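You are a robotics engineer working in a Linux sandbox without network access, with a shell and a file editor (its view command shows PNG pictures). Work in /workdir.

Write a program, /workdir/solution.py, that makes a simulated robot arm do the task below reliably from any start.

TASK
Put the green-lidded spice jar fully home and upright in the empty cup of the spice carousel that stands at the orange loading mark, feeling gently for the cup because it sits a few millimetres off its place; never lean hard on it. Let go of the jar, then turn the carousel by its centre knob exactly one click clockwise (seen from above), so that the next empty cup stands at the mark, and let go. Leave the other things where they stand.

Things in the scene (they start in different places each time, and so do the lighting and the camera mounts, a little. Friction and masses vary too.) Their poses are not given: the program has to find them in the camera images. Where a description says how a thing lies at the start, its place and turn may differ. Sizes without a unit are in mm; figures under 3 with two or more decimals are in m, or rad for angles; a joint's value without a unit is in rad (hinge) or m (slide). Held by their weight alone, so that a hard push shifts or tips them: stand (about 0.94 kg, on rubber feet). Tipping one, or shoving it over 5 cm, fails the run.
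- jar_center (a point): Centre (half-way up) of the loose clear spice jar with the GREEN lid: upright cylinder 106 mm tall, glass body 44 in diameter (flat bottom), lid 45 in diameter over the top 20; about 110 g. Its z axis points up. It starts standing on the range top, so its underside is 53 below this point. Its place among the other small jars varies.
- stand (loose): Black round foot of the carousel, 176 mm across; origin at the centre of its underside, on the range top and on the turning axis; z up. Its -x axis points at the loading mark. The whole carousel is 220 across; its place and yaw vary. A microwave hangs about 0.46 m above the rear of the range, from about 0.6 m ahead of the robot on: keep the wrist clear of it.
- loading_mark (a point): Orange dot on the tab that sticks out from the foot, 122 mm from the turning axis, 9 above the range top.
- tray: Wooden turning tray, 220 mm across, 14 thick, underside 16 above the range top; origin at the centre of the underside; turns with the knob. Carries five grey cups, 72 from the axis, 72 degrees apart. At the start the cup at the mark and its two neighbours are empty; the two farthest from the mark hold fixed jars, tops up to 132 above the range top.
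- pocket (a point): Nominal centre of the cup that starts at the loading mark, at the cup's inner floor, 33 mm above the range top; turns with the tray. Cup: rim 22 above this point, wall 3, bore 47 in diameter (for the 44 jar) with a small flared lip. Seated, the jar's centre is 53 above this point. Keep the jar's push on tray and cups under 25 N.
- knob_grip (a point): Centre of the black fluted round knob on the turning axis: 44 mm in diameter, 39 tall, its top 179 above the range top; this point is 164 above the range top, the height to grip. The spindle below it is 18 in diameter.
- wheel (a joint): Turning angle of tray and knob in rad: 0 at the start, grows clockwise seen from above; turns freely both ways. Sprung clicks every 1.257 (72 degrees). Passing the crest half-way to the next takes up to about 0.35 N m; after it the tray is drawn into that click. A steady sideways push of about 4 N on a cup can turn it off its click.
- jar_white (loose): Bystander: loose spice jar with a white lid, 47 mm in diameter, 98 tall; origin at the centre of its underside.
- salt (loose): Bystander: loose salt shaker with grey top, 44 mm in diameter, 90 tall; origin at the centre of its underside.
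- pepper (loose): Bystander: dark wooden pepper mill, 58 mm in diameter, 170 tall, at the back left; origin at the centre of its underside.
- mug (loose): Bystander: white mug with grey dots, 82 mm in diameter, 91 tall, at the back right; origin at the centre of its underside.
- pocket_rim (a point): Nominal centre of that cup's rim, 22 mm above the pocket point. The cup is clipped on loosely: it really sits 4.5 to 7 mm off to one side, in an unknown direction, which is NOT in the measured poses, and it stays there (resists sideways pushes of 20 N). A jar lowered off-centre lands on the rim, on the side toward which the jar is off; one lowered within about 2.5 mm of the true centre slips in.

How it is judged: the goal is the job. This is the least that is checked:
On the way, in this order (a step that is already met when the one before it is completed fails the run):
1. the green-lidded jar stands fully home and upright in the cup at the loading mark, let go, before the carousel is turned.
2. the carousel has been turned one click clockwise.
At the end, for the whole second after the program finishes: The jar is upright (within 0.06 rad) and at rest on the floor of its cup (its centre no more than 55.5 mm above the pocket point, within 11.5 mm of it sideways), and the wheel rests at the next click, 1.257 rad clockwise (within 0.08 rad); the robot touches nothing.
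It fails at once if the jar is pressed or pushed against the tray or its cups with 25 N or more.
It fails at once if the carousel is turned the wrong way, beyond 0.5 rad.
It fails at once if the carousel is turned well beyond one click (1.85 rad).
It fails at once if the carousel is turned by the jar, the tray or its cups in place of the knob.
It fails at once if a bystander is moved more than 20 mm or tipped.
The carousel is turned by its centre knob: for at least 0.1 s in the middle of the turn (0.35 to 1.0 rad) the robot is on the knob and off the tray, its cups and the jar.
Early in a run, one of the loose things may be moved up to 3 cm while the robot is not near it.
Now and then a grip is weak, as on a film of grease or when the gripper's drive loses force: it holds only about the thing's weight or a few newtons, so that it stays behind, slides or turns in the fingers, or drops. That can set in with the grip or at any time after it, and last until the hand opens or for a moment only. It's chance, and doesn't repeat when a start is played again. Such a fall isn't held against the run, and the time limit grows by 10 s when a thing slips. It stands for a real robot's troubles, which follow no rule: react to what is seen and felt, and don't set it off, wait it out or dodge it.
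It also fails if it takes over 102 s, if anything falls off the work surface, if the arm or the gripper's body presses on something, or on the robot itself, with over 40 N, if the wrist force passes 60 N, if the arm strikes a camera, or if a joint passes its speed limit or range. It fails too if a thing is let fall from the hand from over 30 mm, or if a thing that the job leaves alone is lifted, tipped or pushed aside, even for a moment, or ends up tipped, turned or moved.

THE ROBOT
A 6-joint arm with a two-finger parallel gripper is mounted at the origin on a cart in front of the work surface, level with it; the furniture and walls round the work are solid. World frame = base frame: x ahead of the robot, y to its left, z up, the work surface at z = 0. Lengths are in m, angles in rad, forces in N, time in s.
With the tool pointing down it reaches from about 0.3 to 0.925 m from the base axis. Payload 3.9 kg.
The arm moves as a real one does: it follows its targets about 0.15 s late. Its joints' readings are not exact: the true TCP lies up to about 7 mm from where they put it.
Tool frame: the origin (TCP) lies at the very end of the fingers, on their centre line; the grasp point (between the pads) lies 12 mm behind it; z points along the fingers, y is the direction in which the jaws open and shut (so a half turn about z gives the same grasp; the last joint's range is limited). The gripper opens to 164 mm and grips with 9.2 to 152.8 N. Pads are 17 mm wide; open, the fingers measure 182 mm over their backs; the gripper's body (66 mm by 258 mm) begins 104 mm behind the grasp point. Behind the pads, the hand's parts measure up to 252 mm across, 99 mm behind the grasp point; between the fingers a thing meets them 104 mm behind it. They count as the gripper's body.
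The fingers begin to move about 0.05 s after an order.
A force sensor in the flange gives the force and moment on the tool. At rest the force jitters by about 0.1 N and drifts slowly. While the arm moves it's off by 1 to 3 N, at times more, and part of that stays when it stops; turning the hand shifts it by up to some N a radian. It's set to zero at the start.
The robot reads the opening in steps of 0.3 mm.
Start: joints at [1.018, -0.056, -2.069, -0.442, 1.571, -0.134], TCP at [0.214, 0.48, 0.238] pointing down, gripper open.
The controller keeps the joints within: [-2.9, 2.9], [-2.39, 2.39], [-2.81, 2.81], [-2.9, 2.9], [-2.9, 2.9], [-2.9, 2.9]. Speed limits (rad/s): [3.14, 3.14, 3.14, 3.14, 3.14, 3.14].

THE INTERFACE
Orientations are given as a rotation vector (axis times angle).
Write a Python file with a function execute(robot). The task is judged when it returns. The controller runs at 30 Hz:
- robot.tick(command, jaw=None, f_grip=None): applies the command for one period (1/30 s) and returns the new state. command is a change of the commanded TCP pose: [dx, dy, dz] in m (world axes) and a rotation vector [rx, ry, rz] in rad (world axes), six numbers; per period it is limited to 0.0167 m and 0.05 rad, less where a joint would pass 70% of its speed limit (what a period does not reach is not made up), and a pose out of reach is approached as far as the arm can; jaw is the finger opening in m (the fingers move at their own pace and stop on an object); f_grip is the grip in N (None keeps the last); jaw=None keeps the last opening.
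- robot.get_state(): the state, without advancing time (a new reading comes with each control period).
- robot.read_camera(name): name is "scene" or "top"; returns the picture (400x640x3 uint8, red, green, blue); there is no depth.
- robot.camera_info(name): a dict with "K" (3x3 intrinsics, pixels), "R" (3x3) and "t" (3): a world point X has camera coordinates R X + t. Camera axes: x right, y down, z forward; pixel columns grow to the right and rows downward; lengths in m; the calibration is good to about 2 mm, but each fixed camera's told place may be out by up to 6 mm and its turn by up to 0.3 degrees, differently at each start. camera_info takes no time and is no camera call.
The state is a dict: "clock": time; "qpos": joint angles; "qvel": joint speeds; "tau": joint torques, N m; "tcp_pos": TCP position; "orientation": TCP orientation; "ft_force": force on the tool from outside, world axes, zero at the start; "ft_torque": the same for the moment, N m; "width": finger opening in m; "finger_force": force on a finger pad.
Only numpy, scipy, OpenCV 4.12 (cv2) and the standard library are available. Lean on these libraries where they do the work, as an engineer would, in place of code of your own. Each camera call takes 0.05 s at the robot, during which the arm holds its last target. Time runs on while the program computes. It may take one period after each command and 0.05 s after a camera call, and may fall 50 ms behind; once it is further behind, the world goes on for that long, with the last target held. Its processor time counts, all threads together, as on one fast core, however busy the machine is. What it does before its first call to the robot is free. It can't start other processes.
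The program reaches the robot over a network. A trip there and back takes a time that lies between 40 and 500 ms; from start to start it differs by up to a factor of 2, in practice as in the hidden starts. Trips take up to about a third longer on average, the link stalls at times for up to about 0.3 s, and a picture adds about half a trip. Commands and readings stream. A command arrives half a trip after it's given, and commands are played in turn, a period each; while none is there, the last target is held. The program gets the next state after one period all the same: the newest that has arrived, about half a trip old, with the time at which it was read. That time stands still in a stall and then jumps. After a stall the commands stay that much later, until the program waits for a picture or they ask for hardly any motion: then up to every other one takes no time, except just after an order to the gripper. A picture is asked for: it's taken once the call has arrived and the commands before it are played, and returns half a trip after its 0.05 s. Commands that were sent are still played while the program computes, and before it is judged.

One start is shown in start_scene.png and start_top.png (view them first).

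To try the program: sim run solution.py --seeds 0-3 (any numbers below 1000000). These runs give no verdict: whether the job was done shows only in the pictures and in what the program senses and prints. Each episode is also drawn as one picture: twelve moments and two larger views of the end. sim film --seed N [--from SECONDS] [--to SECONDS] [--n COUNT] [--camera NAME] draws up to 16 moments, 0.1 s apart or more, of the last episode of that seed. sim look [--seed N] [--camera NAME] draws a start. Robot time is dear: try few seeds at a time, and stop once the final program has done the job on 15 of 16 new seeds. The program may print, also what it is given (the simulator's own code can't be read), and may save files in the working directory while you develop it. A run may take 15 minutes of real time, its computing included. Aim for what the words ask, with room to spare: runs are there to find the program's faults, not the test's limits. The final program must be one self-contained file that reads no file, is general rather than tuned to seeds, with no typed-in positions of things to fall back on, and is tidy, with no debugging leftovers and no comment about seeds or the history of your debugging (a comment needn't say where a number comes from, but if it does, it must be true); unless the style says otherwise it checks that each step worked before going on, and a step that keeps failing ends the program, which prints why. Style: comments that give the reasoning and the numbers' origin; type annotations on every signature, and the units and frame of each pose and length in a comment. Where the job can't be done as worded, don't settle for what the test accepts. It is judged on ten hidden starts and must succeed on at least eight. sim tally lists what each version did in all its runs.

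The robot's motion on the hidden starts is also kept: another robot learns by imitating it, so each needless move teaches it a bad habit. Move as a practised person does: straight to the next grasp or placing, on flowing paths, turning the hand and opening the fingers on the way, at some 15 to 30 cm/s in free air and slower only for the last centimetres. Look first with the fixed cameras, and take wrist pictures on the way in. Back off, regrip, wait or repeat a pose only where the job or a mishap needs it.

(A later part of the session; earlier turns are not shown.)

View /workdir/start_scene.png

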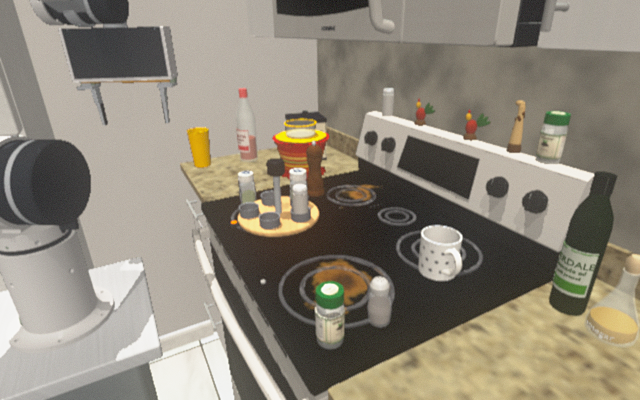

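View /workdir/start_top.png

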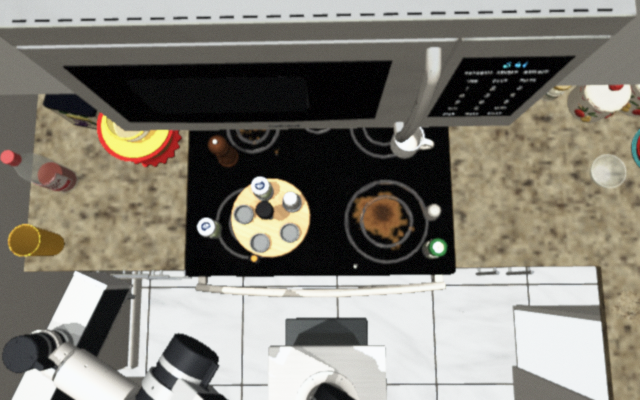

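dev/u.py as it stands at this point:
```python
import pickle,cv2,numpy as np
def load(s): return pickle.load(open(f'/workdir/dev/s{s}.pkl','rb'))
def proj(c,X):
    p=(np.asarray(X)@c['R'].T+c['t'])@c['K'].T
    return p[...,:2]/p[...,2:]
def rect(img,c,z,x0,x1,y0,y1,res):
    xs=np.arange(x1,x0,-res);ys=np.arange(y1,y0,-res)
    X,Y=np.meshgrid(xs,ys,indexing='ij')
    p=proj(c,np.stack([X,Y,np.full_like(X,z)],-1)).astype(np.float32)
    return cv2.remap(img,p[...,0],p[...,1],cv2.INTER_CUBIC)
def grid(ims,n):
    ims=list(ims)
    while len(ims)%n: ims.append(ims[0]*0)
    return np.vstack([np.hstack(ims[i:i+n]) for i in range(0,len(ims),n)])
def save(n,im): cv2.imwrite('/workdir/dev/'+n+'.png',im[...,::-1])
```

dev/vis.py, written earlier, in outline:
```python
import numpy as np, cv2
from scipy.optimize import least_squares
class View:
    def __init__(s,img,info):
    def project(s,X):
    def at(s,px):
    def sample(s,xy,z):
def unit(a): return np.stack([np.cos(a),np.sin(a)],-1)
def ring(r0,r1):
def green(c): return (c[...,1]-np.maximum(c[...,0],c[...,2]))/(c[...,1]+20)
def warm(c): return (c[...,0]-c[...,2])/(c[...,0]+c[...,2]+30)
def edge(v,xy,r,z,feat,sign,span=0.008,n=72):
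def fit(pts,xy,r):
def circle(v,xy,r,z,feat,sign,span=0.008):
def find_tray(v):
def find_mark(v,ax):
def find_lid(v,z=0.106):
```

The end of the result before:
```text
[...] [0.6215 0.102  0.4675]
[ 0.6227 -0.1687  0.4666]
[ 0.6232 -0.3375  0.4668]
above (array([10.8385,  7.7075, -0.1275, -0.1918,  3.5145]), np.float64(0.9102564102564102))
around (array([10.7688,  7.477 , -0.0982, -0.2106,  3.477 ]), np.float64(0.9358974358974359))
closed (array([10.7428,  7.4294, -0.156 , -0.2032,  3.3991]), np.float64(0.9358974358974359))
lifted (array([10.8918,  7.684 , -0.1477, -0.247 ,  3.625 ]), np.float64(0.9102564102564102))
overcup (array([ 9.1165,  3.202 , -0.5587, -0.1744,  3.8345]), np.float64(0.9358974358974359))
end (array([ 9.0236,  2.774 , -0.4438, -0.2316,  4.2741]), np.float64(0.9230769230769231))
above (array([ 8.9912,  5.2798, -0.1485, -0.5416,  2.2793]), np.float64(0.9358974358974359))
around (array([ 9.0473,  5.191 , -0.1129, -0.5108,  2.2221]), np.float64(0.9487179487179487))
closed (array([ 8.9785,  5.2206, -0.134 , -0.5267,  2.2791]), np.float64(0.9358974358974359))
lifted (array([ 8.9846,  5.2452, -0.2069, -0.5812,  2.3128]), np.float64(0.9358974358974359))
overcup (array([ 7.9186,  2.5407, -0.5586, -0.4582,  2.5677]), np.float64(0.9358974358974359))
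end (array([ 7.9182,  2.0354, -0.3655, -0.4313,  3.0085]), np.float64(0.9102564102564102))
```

```bash
cd /workdir/dev; python3 - <<'E'
t=open('ex1.py').read()
i=t.index("    R=down(0)")
t=t[:i]+'''
    for k,(p,y) in enumerate([((0.40,0.2,0.19),1.57),((0.42,0.0,0.21),0),((0.42,-0.15,0.17),-1.57)]):
        move(p,down(y),2.0,'go',jaw=0.07);hold(8,'h');snap('cal%d'%k)
    R=down(0)
    move([j[0]+0.004,j[1],0.14],R,1.8,'go');hold(8,'h');snap('above')
    move([j[0]+0.004,j[1],0.082],R,0.8,'down');hold(8,'h');snap('around')
    hold(20,'close',jaw=0.03,f_grip=9.2);snap('closed')
    for g in (9.2,14):
        hold(10,'grip',f_grip=g)
        for i in range(40): tick(P[0]-[0,0,0.0001],R,'push')
        hold(10,'h')
        move(P[0]+[0,0,0.004],R,0.4,'up')
    move(P[0]+[0,0,0.06],R,0.8,'lift');hold(8,'h');snap('lifted')
    move(P[0]-[0,0,0.058],R,0.8,'lower');hold(15,'open',jaw=0.07)
    pickle.dump((log,pics,ax,cup,j),open('/workdir/dev/ex.pkl','wb'))
'''
open('ex2.py','w').write(t)
E
cd ..; sim run dev/ex2.py --seeds 3; cd dev; cp ex.pkl ex3.pkl;  python3 - <<'E'
from u import *
from vis import *
from scipy.spatial.transform import Rotation as Rot
log,pics,ax,cup,j=pickle.load(open('ex3.pkl','rb'))
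np.set_printoptions(precision=2,suppress=True,linewidth=200)
for i,(t,p,R,s) in enumerate(log):
    if i%5==0 and t in('close','grip','push','up'): print(i,t,'%.2f'%s['clock'],p*1e3,(s['tcp_pos']-p)*1e3,s['ft_force'],s['ft_torque']*10,'%.1f %.1f'%(s['width']*1e3,s['finger_force']))
for f in('ex0.pkl','ex3.pkl'):
  pics=pickle.load(open(f,'rb'))[1]
  for p in pics:
    st=p[2];print(p[0],st['tcp_pos'],hand_fit(View(*p[1]['top']),st['tcp_pos'],Rot.from_rotvec(st['orientation']),0.262))
P={p[0]:p for p in pics}
z=lambda im:cv2.resize(im[170:330,270:370],None,fx=5,fy=5,interpolation=cv2.INTER_CUBIC)
save('a',np.hstack([z(P[k][1]['scene'][0]) for k in ('start','around','closed','lifted')]))
save('b',grid([P[k][1][n][0] for n in('top','scene') for k in ('cal0','cal1','cal2')],3))
E
```

View /workdir/dev/a.png

View /workdir/dev/b.png

```text
seed 3: ran (22.35 s, 0.07 s of it while the program computed)
  peaks (forces smoothed over 0.04 s; joint_speed as a share of its limit): {'wrist_N': 1.32, 'joint_speed': 0.51}
  printed:
    [0.51374521 0.06903576] [0.44844258 0.06145769] [ 0.44128465 -0.21702044]
seed 3 drawn, picture: /workdir/pics/film_19_3.png
1 run
300 close 12.39 [ 445.28 -217.02   82.  ] [0.16 0.1  0.26] [ 0.57 -1.62 -0.56] [ 0.07  0.08 -0.08] 70.1 0.0
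305 close 12.56 [ 445.28 -217.02   82.  ] [0.11 0.11 0.2 ] [ 0.44 -1.86 -0.46] [ 0.11  0.06 -0.18] 57.3 0.0
310 close 12.72 [ 445.28 -217.02   82.  ] [0.11 0.13 0.18] [ 0.31 -1.68 -0.71] [ 0.1   0.05 -0.06] 34.6 0.0
315 close 12.88 [ 445.28 -217.02   82.  ] [0.1  0.14 0.17] [ 0.52 -1.72 -1.02] [ 0.06  0.15 -0.11] 30.2 0.0
320 grip 13.47 [ 445.28 -217.02   82.  ] [0.11 0.12 0.18] [ 0.53 -1.66 -0.72] [ 0.1   0.1  -0.15] 29.9 0.0
325 grip 13.65 [ 445.28 -217.02   82.  ] [0.09 0.13 0.17] [ 0.69 -1.44 -0.98] [ 0.09  0.07 -0.1 ] 29.9 0.0
330 push 13.81 [ 445.28 -217.02   81.7 ] [0.1  0.14 0.46] [ 0.18 -1.89 -0.77] [ 0.11  0.1  -0.08] 29.9 0.0
335 push 13.98 [ 445.28 -217.02   81.2 ] [0.12 0.1  0.84] [ 0.   -1.56 -0.74] [ 0.19  0.12 -0.16] 29.9 0.0
340 push 14.14 [ 445.28 -217.02   80.7 ] [0.08 0.14 0.89] [ 0.06 -1.54 -0.71] [ 0.12  0.05 -0.05] 29.9 0.0
345 push 14.32 [ 445.28 -217.02   80.2 ] [0.08 0.14 0.86] [ 0.21 -1.68 -0.58] [ 0.16  0.14 -0.15] 29.9 0.0
350 push 14.48 [ 445.28 -217.02   79.7 ] [0.1  0.14 0.88] [ 0.31 -1.69 -0.91] [ 0.09  0.05 -0.13] 29.9 0.0
355 push 14.63 [ 445.28 -217.02   79.2 ] [0.09 0.13 0.94] [-0.37 -1.67 -0.75] [ 0.16  0.21 -0.13] 29.9 0.0
360 push 14.81 [ 445.28 -217.02   78.7 ] [0.11 0.13 0.94] [-0.37 -1.89 -0.67] [ 0.08  0.17 -0.17] 29.9 0.0
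365 push 14.93 [ 445.28 -217.02   78.2 ] [0.09 0.14 1.04] [-0.42 -1.76 -0.56] [ 0.2   0.14 -0.16] 29.9 0.0
380 up 15.48 [ 445.28 -217.02   78.41] [ 0.08  0.14 -0.19] [-0.08 -2.12 -0.83] [ 0.09  0.23 -0.17] 29.9 0.0
385 up 15.64 [ 445.28 -217.02   81.16] [ 0.08  0.15 -2.98] [ 0.15 -2.05 -0.59] [ 0.06  0.15 -0.11] 29.9 0.0
390 grip 15.81 [ 445.28 -217.02   82.  ] [-0.8   0.71 -2.92] [ 0.64 -2.31 -0.78] [ 0.1   0.22 -0.19] 29.9 0.0
395 grip 15.98 [ 445.28 -217.02   82.  ] [-0.26  0.34 -0.51] [ 0.76 -3.02 -0.21] [-0.07 -0.03 -0.2 ] 29.9 0.0
400 push 16.15 [ 445.28 -217.02   81.9 ] [-0.08  0.22  0.05] [ 0.43 -2.3  -0.92] [ 0.04  0.09 -0.18] 29.9 0.0
405 push 16.32 [ 445.28 -217.02   81.4 ] [0.   0.16 0.66] [ 0.12 -2.19 -0.54] [-0.01  0.09 -0.17] 29.9 0.0
410 push 16.48 [ 445.28 -217.02   80.9 ] [0.06 0.13 1.21] [ 0.34 -2.24 -0.8 ] [ 0.1   0.15 -0.13] 29.9 0.0
415 push 16.65 [ 445.28 -217.02   80.4 ] [ 0.48 -0.15  1.54] [-0.32 -2.02 -0.78] [ 0.08  0.19 -0.19] 29.9 0.0
420 push 16.82 [ 445.28 -217.02   79.9 ] [ 0.69 -0.32  1.53] [-0.59 -2.4  -0.97] [ 0.06  0.1  -0.16] 29.9 0.0
425 push 16.98 [ 445.28 -217.02   79.4 ] [ 0.37 -0.09  1.2 ] [-0.18 -1.64 -0.65] [ 0.22  0.22 -0.2 ] 29.9 0.0
430 push 17.14 [ 445.28 -217.02   78.9 ] [0.2  0.04 1.03] [ 0.22 -1.19 -0.83] [ 0.07  0.08 -0.09] 29.9 0.0
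435 push 17.32 [ 445.28 -217.02   78.4 ] [0.12 0.09 0.93] [ 0.61 -1.48 -0.47] [ 0.24 -0.01 -0.13] 29.9 0.0
450 up 17.82 [ 445.28 -217.02   78.02] [0.08 0.11 0.16] [ 0.34 -1.24 -0.02] [ 0.19 -0.02 -0.12] 29.9 0.0
455 up 17.98 [ 445.28 -217.02   80.  ] [ 0.09  0.11 -1.83] [ 0.37 -1.51 -0.26] [ 0.11  0.02 -0.11] 29.9 0.0
460 up 18.14 [ 445.28 -217.02   81.98] [-0.3   0.36 -3.67] [ 1.02 -2.55 -0.42] [-0.03 -0.06 -0.15] 29.9 0.0
start [0.21 0.48 0.24] (array([ 7.44,  0.82,  0.02, -1.23, -1.52]), np.float64(0.6282051282051282))
above [0.52 0.28 0.17] (array([ 5.83,  1.01, -0.29, -1.04,  0.15]), np.float64(0.9615384615384616))
around [0.52 0.28 0.08] (array([ 6.2 ,  1.24, -0.05, -1.06,  0.26]), np.float64(0.9743589743589743))
closed [0.52 0.28 0.08] (array([ 6.1 ,  1.26, -0.11, -1.02,  0.29]), np.float64(0.9743589743589743))
lifted [0.52 0.28 0.17] (array([ 5.82,  0.99, -0.31, -1.07,  0.13]), np.float64(0.9615384615384616))
overcup [0.46 0.1  0.15] (array([ 5.92,  1.18, -0.57, -0.94,  0.41]), np.float64(0.9230769230769231))
end [0.46 0.11 0.14] (array([ 6.02,  0.83, -0.43, -1.02,  0.86]), np.float64(0.9230769230769231))
start [0.21 0.48 0.24] (array([-1.08, -3.16,  0.36, -1.46,  1.73]), np.float64(0.6410256410256411))
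cal0 [0.4  0.2  0.19] (array([  2.56, -10.12,   1.1 ,   5.89,  -0.43]), np.float64(0.6153846153846154))
cal1 [0.42 0.   0.21] (array([ 1.86, -3.2 ,  0.37, -0.81,  0.64]), np.float64(1.0))
cal2 [ 0.42 -0.15  0.17] (array([ 3.23, -3.51, -0.24, -0.76,  0.05]), np.float64(0.7307692307692307))
above [ 0.45 -0.22  0.14] (array([ 2.77, -3.88,  0.05, -0.99,  0.81]), np.float64(0.9743589743589743))
around [ 0.45 -0.22  0.08] (array([ 3.14, -4.26,  0.13, -0.88,  0.65]), np.float64(0.9615384615384616))
closed [ 0.45 -0.22  0.08] (array([ 3.08, -4.25,  0.13, -0.89,  0.64]), np.float64(0.9615384615384616))
lifted [ 0.45 -0.22  0.14] (array([ 2.76, -3.42,  0.08, -1.02,  0.83]), np.float64(0.9615384615384616))
```

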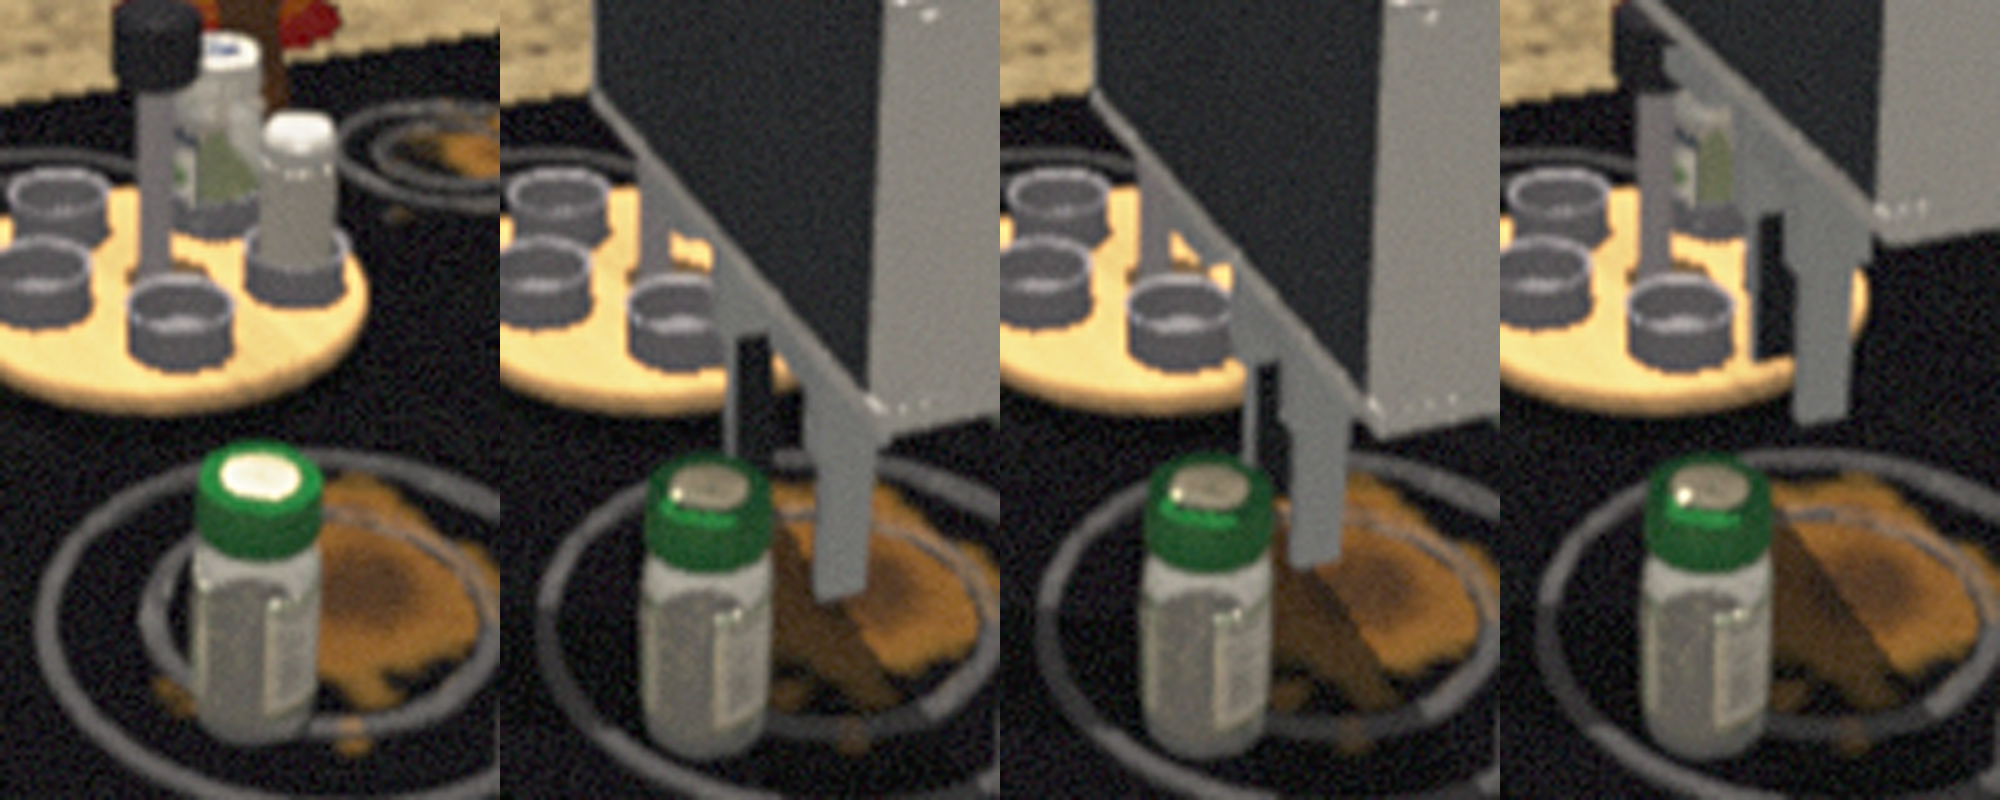

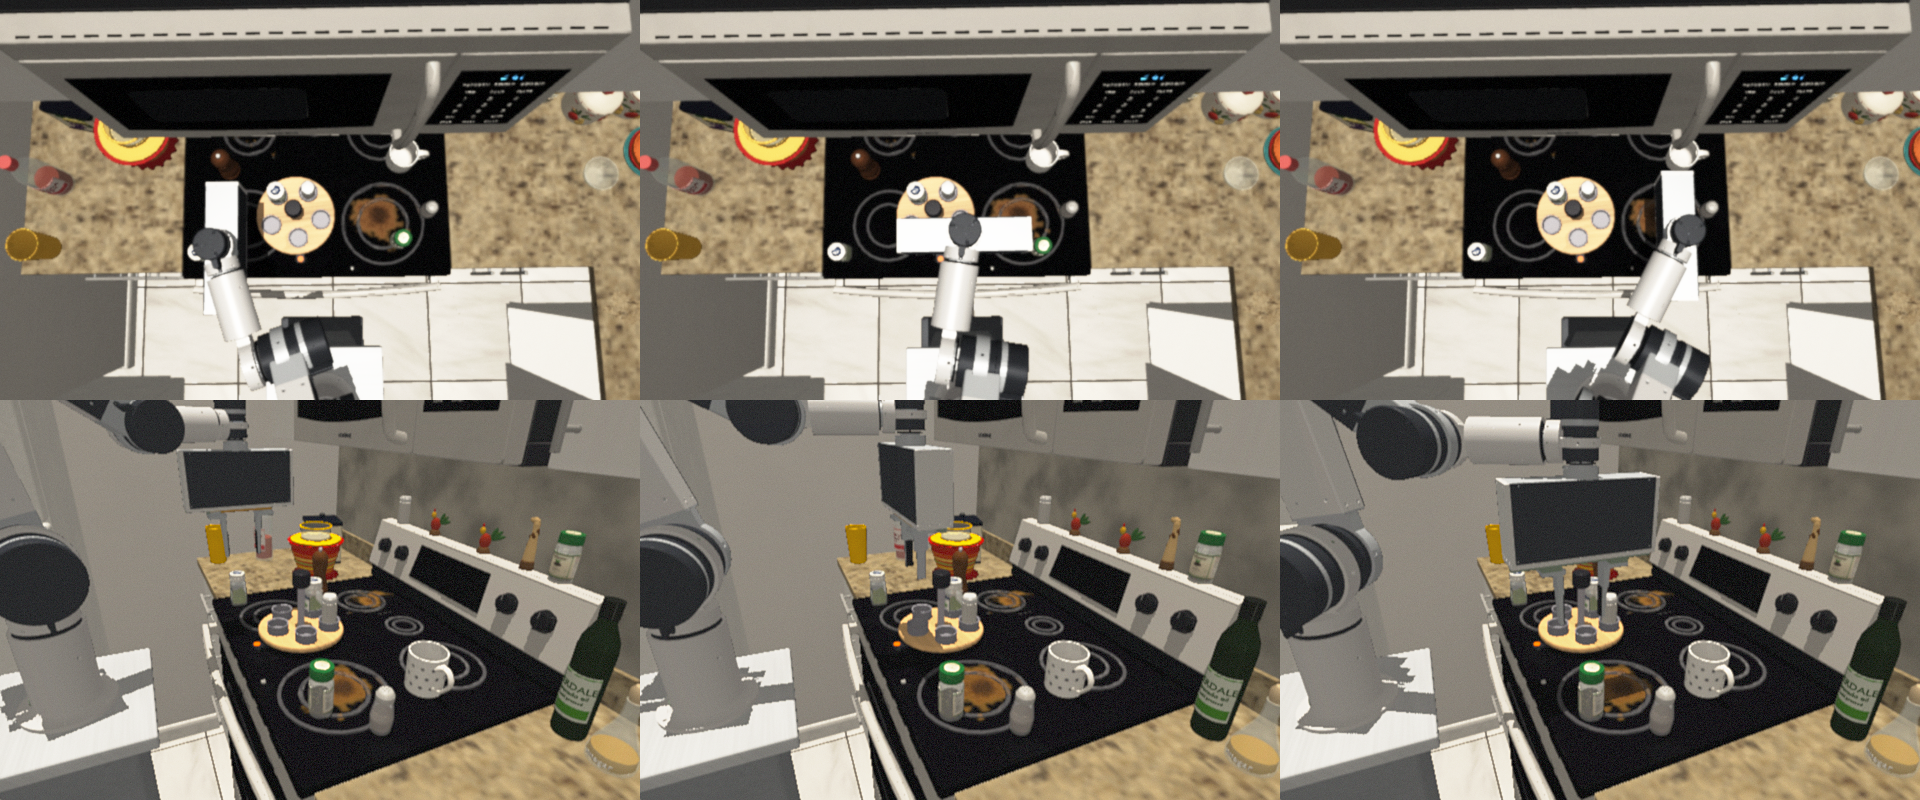

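```bash
cd /workdir/dev; cat >> vis.py <<'E'
ZOOM=4
def cyl(xy,r,z0,z1):
    c=xy+r*unit(np.linspace(0,2*np.pi,48,endpoint=False))
    return np.vstack([np.c_[c,np.full(48,z)] for z in (z0,z1)])
def match(v,solid,feat,reach,edge_px=1.2):
    px=v.project(solid); pad=4
    lo=np.floor(px.min(0))-pad; size=(np.ceil(px.max(0))+pad-lo).astype(int)
    m=np.zeros(size[::-1]*ZOOM,np.uint8)
    cv2.fillConvexPoly(m,cv2.convexHull(np.round((px-lo)*ZOOM*16).astype(np.int32)),255,cv2.LINE_AA,4)
    m=m.astype(np.float32)/255
    k=cv2.GaussianBlur(m,(0,0),0.4*ZOOM)-cv2.GaussianBlur(m,(0,0),edge_px*ZOOM)
    k/=np.abs(k).sum()/2
    M=np.array([[1/ZOOM,0,lo[0]-reach],[0,1/ZOOM,lo[1]-reach]])
    patch=cv2.warpAffine(v.rgb,M,tuple(int(n) for n in (size+2*reach)*ZOOM),flags=cv2.INTER_LINEAR|cv2.WARP_INVERSE_MAP,borderMode=cv2.BORDER_REPLICATE)
    sc=cv2.matchTemplate(feat(patch).astype(np.float32),k,cv2.TM_CCORR)
    i,j=np.unravel_index(sc.argmax(),sc.shape)
    d=np.array([j,i],float)
    if 0<i<sc.shape[0]-1 and 0<j<sc.shape[1]-1:
        for n,(a,b,c) in enumerate((sc[i,j-1:j+2],sc[i-1:i+2,j])): d[n]+=0.5*(a-c)/(a-2*b+c)
    return d/ZOOM-reach,float(sc.max())
def toworld(v,p,d,axes):
    J=(v.project(p+1e-3*np.array(axes))-v.project(p)).T/1e-3
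    return np.linalg.solve(J,d)
XY=[[1,0,0],[0,1,0]]
E
cat > t3.py <<'E'
from u import *
from vis import *
from scipy.spatial.transform import Rotation as Rot
import time
np.set_printoptions(precision=2,suppress=True,linewidth=220)
gl=lambda c:np.clip((c[...,1]-0.5*(c[...,0]+c[...,2]))/(c[...,1]+30),0,0.3)/0.3
gl2=lambda c:np.clip(c[...,1]-np.maximum(c[...,0],c[...,2]),0,None)/30
for f in('ex0.pkl','ex3.pkl'):
  log,pics,ax,cup,j=pickle.load(open(f,'rb'))
  for p in pics:
    v=View(*p[1]['scene']); st=p[2]
    held=f=='ex0.pkl' and p[0] in('lifted','overcup','end')
    xy=j if not held else st['tcp_pos'][:2]; dz=st['tcp_pos'][2]-0.082 if held else 0
    t=time.process_time()
    tr=match(v,cyl(ax,0.11,0.016,0.03),lambda c:np.clip(c[...,0]-c[...,2],0,60)/60,14)
    t=time.process_time()-t
    print(p[0],'lid',*match(v,cyl(xy,0.0225,0.086+dz,0.106+dz),gl,14),*match(v,cyl(xy,0.0225,0.086+dz,0.106+dz),gl2,14),'tray',*tr,'cup',*match(v,cyl(cup,0.0265,0.03,0.055),lambda c:-warm(c),4),'%.3f'%t)
for s in range(16):
    d=load(s);v=View(*d['top']);S=View(*d['scene'])
    (ax,r,q),sc=find_tray(v); a,ms=find_mark(v,ax)
    m=match(v,cyl(ax,0.11,0.026,0.03),lambda c:c[...,0]/255,3)
    e=[]
    for k in (0,-1,1):
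        nom=ax+0.072*unit(a+k*2*np.pi/5)
        dd,sc=match(v,cyl(nom,0.0265,0.03,0.055),lambda c:-warm(c),4)
        e.append(toworld(v,np.r_[nom,0.045],dd,XY))
    off=e[0]-(e[1]+e[2])/2
    j,js=find_lid(v); j1=circle(v,j,0.0135,0.106,lambda c:c[...,2]+c[...,0],-1,0.005)[0]
    dj,sj=match(v,cyl(j1,0.0225,0.086,0.106),gl,3)
    tr=match(S,cyl(ax,0.11,0.016,0.03),lambda c:np.clip(c[...,0]-c[...,2],0,60)/60,14)
    cs=match(S,cyl(ax+0.072*unit(a)+off,0.0265,0.03,0.055),lambda c:-warm(c),9)
    ls=match(S,cyl(j1,0.0225,0.086,0.106),gl,14)
    print(s,toworld(v,np.r_[ax,.03],m[0],XY)*1e3,'%.2f'%m[1],*(np.array(e)*1e3),'off %.1f %.2f'%(np.linalg.norm(off)*1e3,sc),'lid',dj*2.6,'%.2f'%sj,'| scene',tr[0],'%.2f'%tr[1],cs[0]-tr[0],ls[0]-tr[0],'%.2f'%ls[1])
E
python3 t3.py
```

```text
start lid [-1.09 -1.74] 0.3945818543434143 [-0.33 -1.54] 0.42831093072891235 tray [-0.97 -1.84] 0.4226195216178894 cup [-1.36 -2.3 ] 0.10233217477798462 0.011
above lid [-1.25 -1.57] 0.31618037819862366 [-0.09 -1.66] 0.30808305740356445 tray [-0.84 -1.75] 0.41575443744659424 cup [-1.05 -2.36] 0.10214255005121231 0.008
around lid [ 0.91 -3.76] 0.2255321890115738 [ 1.36 -3.65] 0.2634578347206116 tray [-0.91 -1.77] 0.418011873960495 cup [-1.11 -2.42] 0.10367055982351303 0.009
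closed lid [ 1.93 -2.68] 0.2209848165512085 [ 2.27 -2.49] 0.23570284247398376 tray [-0.93 -1.78] 0.4176408350467682 cup [-1.14 -2.44] 0.10414215922355652 0.007
lifted lid [ 1.95 -2.5 ] 0.26478391885757446 [ 2.37 -2.52] 0.23613965511322021 tray [-0.84 -1.75] 0.4161648452281952 cup [-1.07 -2.32] 0.10575208067893982 0.008
overcup lid [ 2.47 -2.68] 0.22714358568191528 [ 2.98 -2.37] 0.23830905556678772 tray [-0.91 -1.77] 0.4210412800312042 cup [-1.19 -2.34] 0.0943184494972229 0.007
end lid [ 2.38 -2.71] 0.23837822675704956 [ 2.7  -2.52] 0.24957358837127686 tray [-0.91 -1.75] 0.405118465423584 cup [-0.9  -2.69] 0.08029131591320038 0.008
start lid [-2.4  -1.36] 0.7462543249130249 [-2.45 -0.88] 1.1498932838439941 tray [-1.01 -0.64] 0.4893030822277069 cup [-0.7  -1.59] 0.12174014002084732 0.008
cal0 lid [-2.42 -1.3 ] 0.7492504119873047 [-2.48 -0.87] 1.1497071981430054 tray [-1.02 -0.66] 0.4785718023777008 cup [-0.79 -1.62] 0.12031549960374832 0.007
cal1 lid [-12.8    0.88] 0.6864897012710571 [-12.7    1.36] 1.1968117952346802 tray [-0.95 -0.63] 0.4885513484477997 cup [-1.24 -0.54] 0.11726721376180649 0.007
cal2 lid [-12.63   0.95] 0.7111814618110657 [-12.64   1.36] 1.1992648839950562 tray [-1.03 -0.67] 0.5012197494506836 cup [-0.76 -1.58] 0.12164270877838135 0.007
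above lid [-12.53   1.41] 0.6814253926277161 [-12.6   1.6] 0.7421516180038452 tray [-0.87 -0.64] 0.3955838680267334 cup [-0.72 -1.6 ] 0.12087029218673706 0.007
around lid [-12.54   1.41] 0.70550537109375 [-12.62   1.6 ] 0.7592636346817017 tray [-0.86 -0.59] 0.34350407123565674 cup [-0.78 -1.6 ] 0.12146345525979996 0.007
closed lid [-12.45   1.43] 0.696272075176239 [-12.5    1.57] 0.7565924525260925 tray [-0.85 -0.55] 0.336519718170166 cup [-0.71 -1.59] 0.12151253968477249 0.007
lifted lid [-12.59   1.39] 0.6880021095275879 [-12.64   1.56] 0.7587984204292297 tray [-0.95 -0.61] 0.4321247339248657 cup [-0.75 -1.6 ] 0.12111013382673264 0.007
0 [ 0.38 -0.07] 0.52 [ 2.26 -7.28] [ 1.55 -0.38] [ 0.97 -1.51] off 6.4 0.13 lid [-1.56 -1.22] 0.64 | scene [-0.97 -1.84] 0.42 [-0.29 -0.45] [-0.12  0.11] 0.39
1 [ 0.09 -0.11] 0.54 [-1.41  6.25] [0.88 0.43] [ 0.22 -0.44] off 6.6 0.13 lid [ 2.03 -1.26] 0.64 | scene [4.19 1.02] 0.45 [-0.06 -0.71] [1.51 0.44] 0.62
2 [ 0.37 -0.07] 0.51 [-1.97  2.05] [ 1.99 -2.25] [ 1.4  -3.48] off 6.1 0.13 lid [ 1.18 -0.84] 0.63 | scene [-3.18 -0.04] 0.51 [-0.72 -0.18] [-0.89 -0.11] 0.63
3 [0.31 0.17] 0.56 [7.73 0.67] [2.66 1.7 ] [ 2.03 -0.02] off 5.4 0.10 lid [ 1.8  -0.47] 0.60 | scene [-1.01 -0.64] 0.49 [ 0.65 -1.04] [-1.39 -0.72] 0.75
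4 [0.45 0.1 ] 0.55 [ 5.93 -1.48] [1.57 2.43] [1.97 1.29] off 5.3 0.07 lid [ 1.21 -1.11] 0.60 | scene [ 0.3  -1.09] 0.42 [-0.36 -0.49] [ 1.9  -0.11] 0.70
5 [0.42 0.16] 0.54 [-0.59  5.68] [3.1  2.07] [3.49 0.55] off 5.8 0.07 lid [-1.55 -1.94] 0.59 | scene [ 0.52 -0.74] 0.46 [ 0.09 -0.67] [-0.67  1.01] 0.48
6 [0.53 0.25] 0.48 [5.8  1.56] [1.81 2.58] [1.5  0.48] off 4.1 0.09 lid [ 1.27 -0.33] 0.67 | scene [-0.54 -2.48] 0.44 [ 0.02 -0.43] [-0.47 -0.48] 0.76
7 [0.41 0.14] 0.55 [ 7.4  -2.18] [1.53 2.4 ] [1.83 0.78] off 6.9 0.11 lid [ 1.26 -0.99] 0.63 | scene [-1.  -0.3] 0.42 [ 0.25 -0.57] [-1.03  0.84] 0.71
8 [0.27 0.21] 0.55 [ 1.84 -3.97] [2.53 2.16] [2.91 0.51] off 5.4 0.07 lid [ 2.12 -0.96] 0.56 | scene [ 1.54 -0.87] 0.40 [ 0.45 -0.75] [ 0.09 -0.62] 0.74
9 [ 0.41 -0.02] 0.52 [-5.41  1.32] [1.07 0.22] [ 1.4  -1.58] off 6.9 0.11 lid [2.45 0.42] 0.60 | scene [-3.83 -1.31] 0.42 [-0.18 -0.23] [-1.58  1.68] 0.63
10 [ 0.5  -0.05] 0.44 [ 2.35 -4.78] [2.44 0.19] [1.61 0.21] off 5.0 0.11 lid [-1.67 -0.43] 0.66 | scene [ 1.17 -2.37] 0.34 [-0.37 -0.54] [-0.81  0.42] 0.43
11 [ 0.29 -0.15] 0.52 [-4.62 -5.71] [ 0.7  -0.45] [-0.66  0.53] off 7.4 0.11 lid [2.03 0.05] 0.64 | scene [1.13 0.28] 0.52 [-0.04 -0.35] [0.35 0.28] 0.67
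12 [0.41 0.18] 0.51 [6.98 4.52] [1.17 2.21] [1.   0.64] off 6.7 0.12 lid [-0.14 -1.9 ] 0.57 | scene [0.86 1.2 ] 0.45 [-0.47 -0.46] [1.47 1.71] 0.70
13 [0.41 0.19] 0.46 [-3.52  3.06] [1.19 2.08] [0.86 0.83] off 4.8 0.13 lid [ 1.04 -1.14] 0.63 | scene [-1.86 -0.28] 0.51 [-0.44 -0.6 ] [-1.04 -0.08] 0.66
14 [0.71 0.23] 0.50 [-1.22 -1.93] [2.59 1.16] [3.12 0.53] off 4.9 0.14 lid [ 0.25 -1.91] 0.66 | scene [ 0.4  -1.18] 0.41 [ 0.08 -0.53] [-0.34  0.68] 0.68
15 [0.53 0.12] 0.45 [3.82 6.05] [1.93 1.6 ] [1.84 0.71] off 5.3 0.09 lid [-1.64 -0.6 ] 0.65 | scene [1.98 0.08] 0.51 [-0.54 -0.78] [-0.63 -0.08] 0.52
```

```bash
cd /workdir/dev; python3 - <<'E'
from u import *
log,pics,ax,cup,j=pickle.load(open('ex0.pkl','rb'))
z=lambda im:cv2.resize(im[150:205,258:294],None,fx=10,fy=10,interpolation=cv2.INTER_CUBIC)
z2=lambda im:cv2.resize(im[190:245,200:236],None,fx=10,fy=10,interpolation=cv2.INTER_CUBIC)
save('a',grid([z(p[1]['scene'][0]) for p in pics[:4]]+[z2(p[1]['top'][0]) for p in pics[:4]],4))
np.set_printoptions(precision=2,suppress=True,linewidth=200)
for i,(t,p,R,s) in enumerate(log[88:128]): print(t,'%.2f'%s['clock'],s['tcp_pos']*1e3,s['ft_force'],s['ft_torque']*10,'%.1f'%(s['width']*1e3))
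E
```

View /workdir/dev/a.png

```text
down 3.79 [520.72 279.34 159.21] [ 5.8  -6.35  1.51] [-1.94 -1.86 -0.67] 80.1
down 3.83 [520.63 279.31 155.54] [ 6.53 -5.9   1.14] [-1.88 -1.88 -0.74] 80.1
down 3.86 [520.57 279.28 151.46] [ 5.68 -5.88  1.12] [-1.96 -1.73 -0.69] 80.1
down 3.88 [520.56 279.28 148.18] [ 6.72 -5.87  0.65] [-1.83 -1.97 -0.81] 80.1
down 3.92 [520.54 279.28 142.29] [ 4.86 -4.93  0.31] [-1.67 -1.66 -0.67] 80.1
down 3.96 [520.54 279.25 137.29] [ 5.41 -5.    0.52] [-1.68 -1.79 -0.65] 80.1
down 3.98 [520.52 279.27 133.41] [ 4.98 -5.15  1.39] [-1.6  -1.82 -0.71] 80.1
down 4.03 [520.48 279.24 126.82] [ 5.5  -4.27  0.36] [-1.63 -1.97 -0.68] 80.1
down 4.06 [520.42 279.22 121.48] [ 5.93 -5.52  1.21] [-1.59 -1.87 -0.68] 80.1
down 4.09 [520.37 279.2  116.27] [ 5.99 -5.68 -0.03] [-1.68 -1.87 -0.77] 80.1
down 4.12 [520.32 279.18 112.47] [ 6.66 -6.88 -0.14] [-1.98 -2.13 -0.83] 80.1
down 4.15 [520.24 279.16 107.6 ] [ 5.87 -5.58 -0.64] [-1.52 -1.95 -0.7 ] 80.1
down 4.19 [520.15 279.11 101.98] [ 6.06 -6.43 -0.63] [-1.78 -1.78 -0.63] 80.1
down 4.22 [520.1  279.09  98.89] [ 6.75 -6.22  0.04] [-1.73 -2.18 -0.7 ] 80.1
down 4.26 [520.02 279.05  94.33] [ 6.71 -6.76 -0.41] [-2.02 -2.12 -0.86] 80.1
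down 4.29 [519.94 279.03  91.23] [ 5.45 -5.41 -1.14] [-1.73 -1.97 -0.72] 80.1
h 4.31 [519.92 279.03  89.88] [ 5.99 -5.59 -2.13] [-1.92 -1.89 -0.7 ] 80.1
h 4.35 [519.87 279.    87.09] [ 5.38 -6.43 -2.08] [-2.04 -1.63 -0.57] 80.1
h 4.39 [519.84 278.99  85.1 ] [ 4.98 -5.42 -1.29] [-1.83 -1.72 -0.63] 80.1
h 4.42 [519.87 278.99  84.06] [ 5.25 -5.38 -1.01] [-1.85 -1.78 -0.68] 80.1
h 4.46 [519.89 279.02  83.37] [ 6.15 -5.54 -0.63] [-1.84 -1.97 -0.74] 80.1
h 4.49 [519.96 279.03  82.98] [ 5.82 -5.37 -0.35] [-1.81 -1.95 -0.77] 80.1
h 4.52 [520.   279.05  82.8 ] [ 5.7  -5.75 -0.09] [-1.94 -1.95 -0.7 ] 80.1
h 4.54 [520.03 279.07  82.69] [ 5.77 -5.62  0.33] [-1.79 -1.93 -0.68] 80.1
close 4.97 [519.94 279.02  82.24] [ 5.57 -5.83 -0.11] [-1.78 -1.75 -0.67] 80.1
close 5.00 [519.94 279.02  82.24] [ 5.47 -5.62  0.35] [-1.84 -1.92 -0.7 ] 80.1
close 5.04 [519.92 279.02  82.21] [ 5.31 -6.13  0.24] [-1.9  -1.89 -0.75] 80.1
close 5.08 [519.91 279.03  82.2 ] [ 5.68 -5.9   0.14] [-1.87 -1.82 -0.69] 80.1
close 5.10 [519.91 279.03  82.2 ] [ 5.53 -5.82  0.1 ] [-1.89 -1.77 -0.66] 79.5
close 5.13 [519.91 279.01  82.18] [ 5.35 -5.92  0.24] [-1.93 -1.73 -0.68] 76.7
close 5.17 [519.9  279.02  82.18] [ 5.39 -5.89  0.29] [-1.88 -1.85 -0.63] 71.7
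close 5.21 [519.9  279.03  82.18] [ 5.54 -5.81  0.12] [-1.91 -1.78 -0.73] 67.3
close 5.24 [519.89 279.03  82.17] [ 4.64 -3.13  0.84] [ 2.2  -0.65 -0.75] 62.6
close 5.26 [519.94 279.02  82.21] [ 5.69 -5.49  1.33] [-0.07 -1.99 -0.7 ] 60.1
close 5.31 [519.94 279.04  82.21] [ 5.7  -5.52  0.09] [-1.07 -1.95 -0.72] 52.9
close 5.34 [519.93 279.02  82.2 ] [ 5.44 -5.59  0.05] [-1.16 -1.53 -0.67] 47.9
close 5.38 [519.95 278.97  82.19] [ 4.87 -4.84  0.2 ] [-0.86 -0.74 -0.69] 44.6
close 5.41 [519.96 278.93  82.18] [ 5.48 -5.29  0.53] [-1.37 -1.74 -0.81] 44.6
close 5.44 [519.96 278.92  82.18] [ 5.22 -5.32  0.79] [-1.21 -1.84 -0.63] 44.6
close 5.47 [519.96 278.93  82.18] [ 5.41 -5.48  0.56] [-1.19 -1.62 -0.73] 44.6
```

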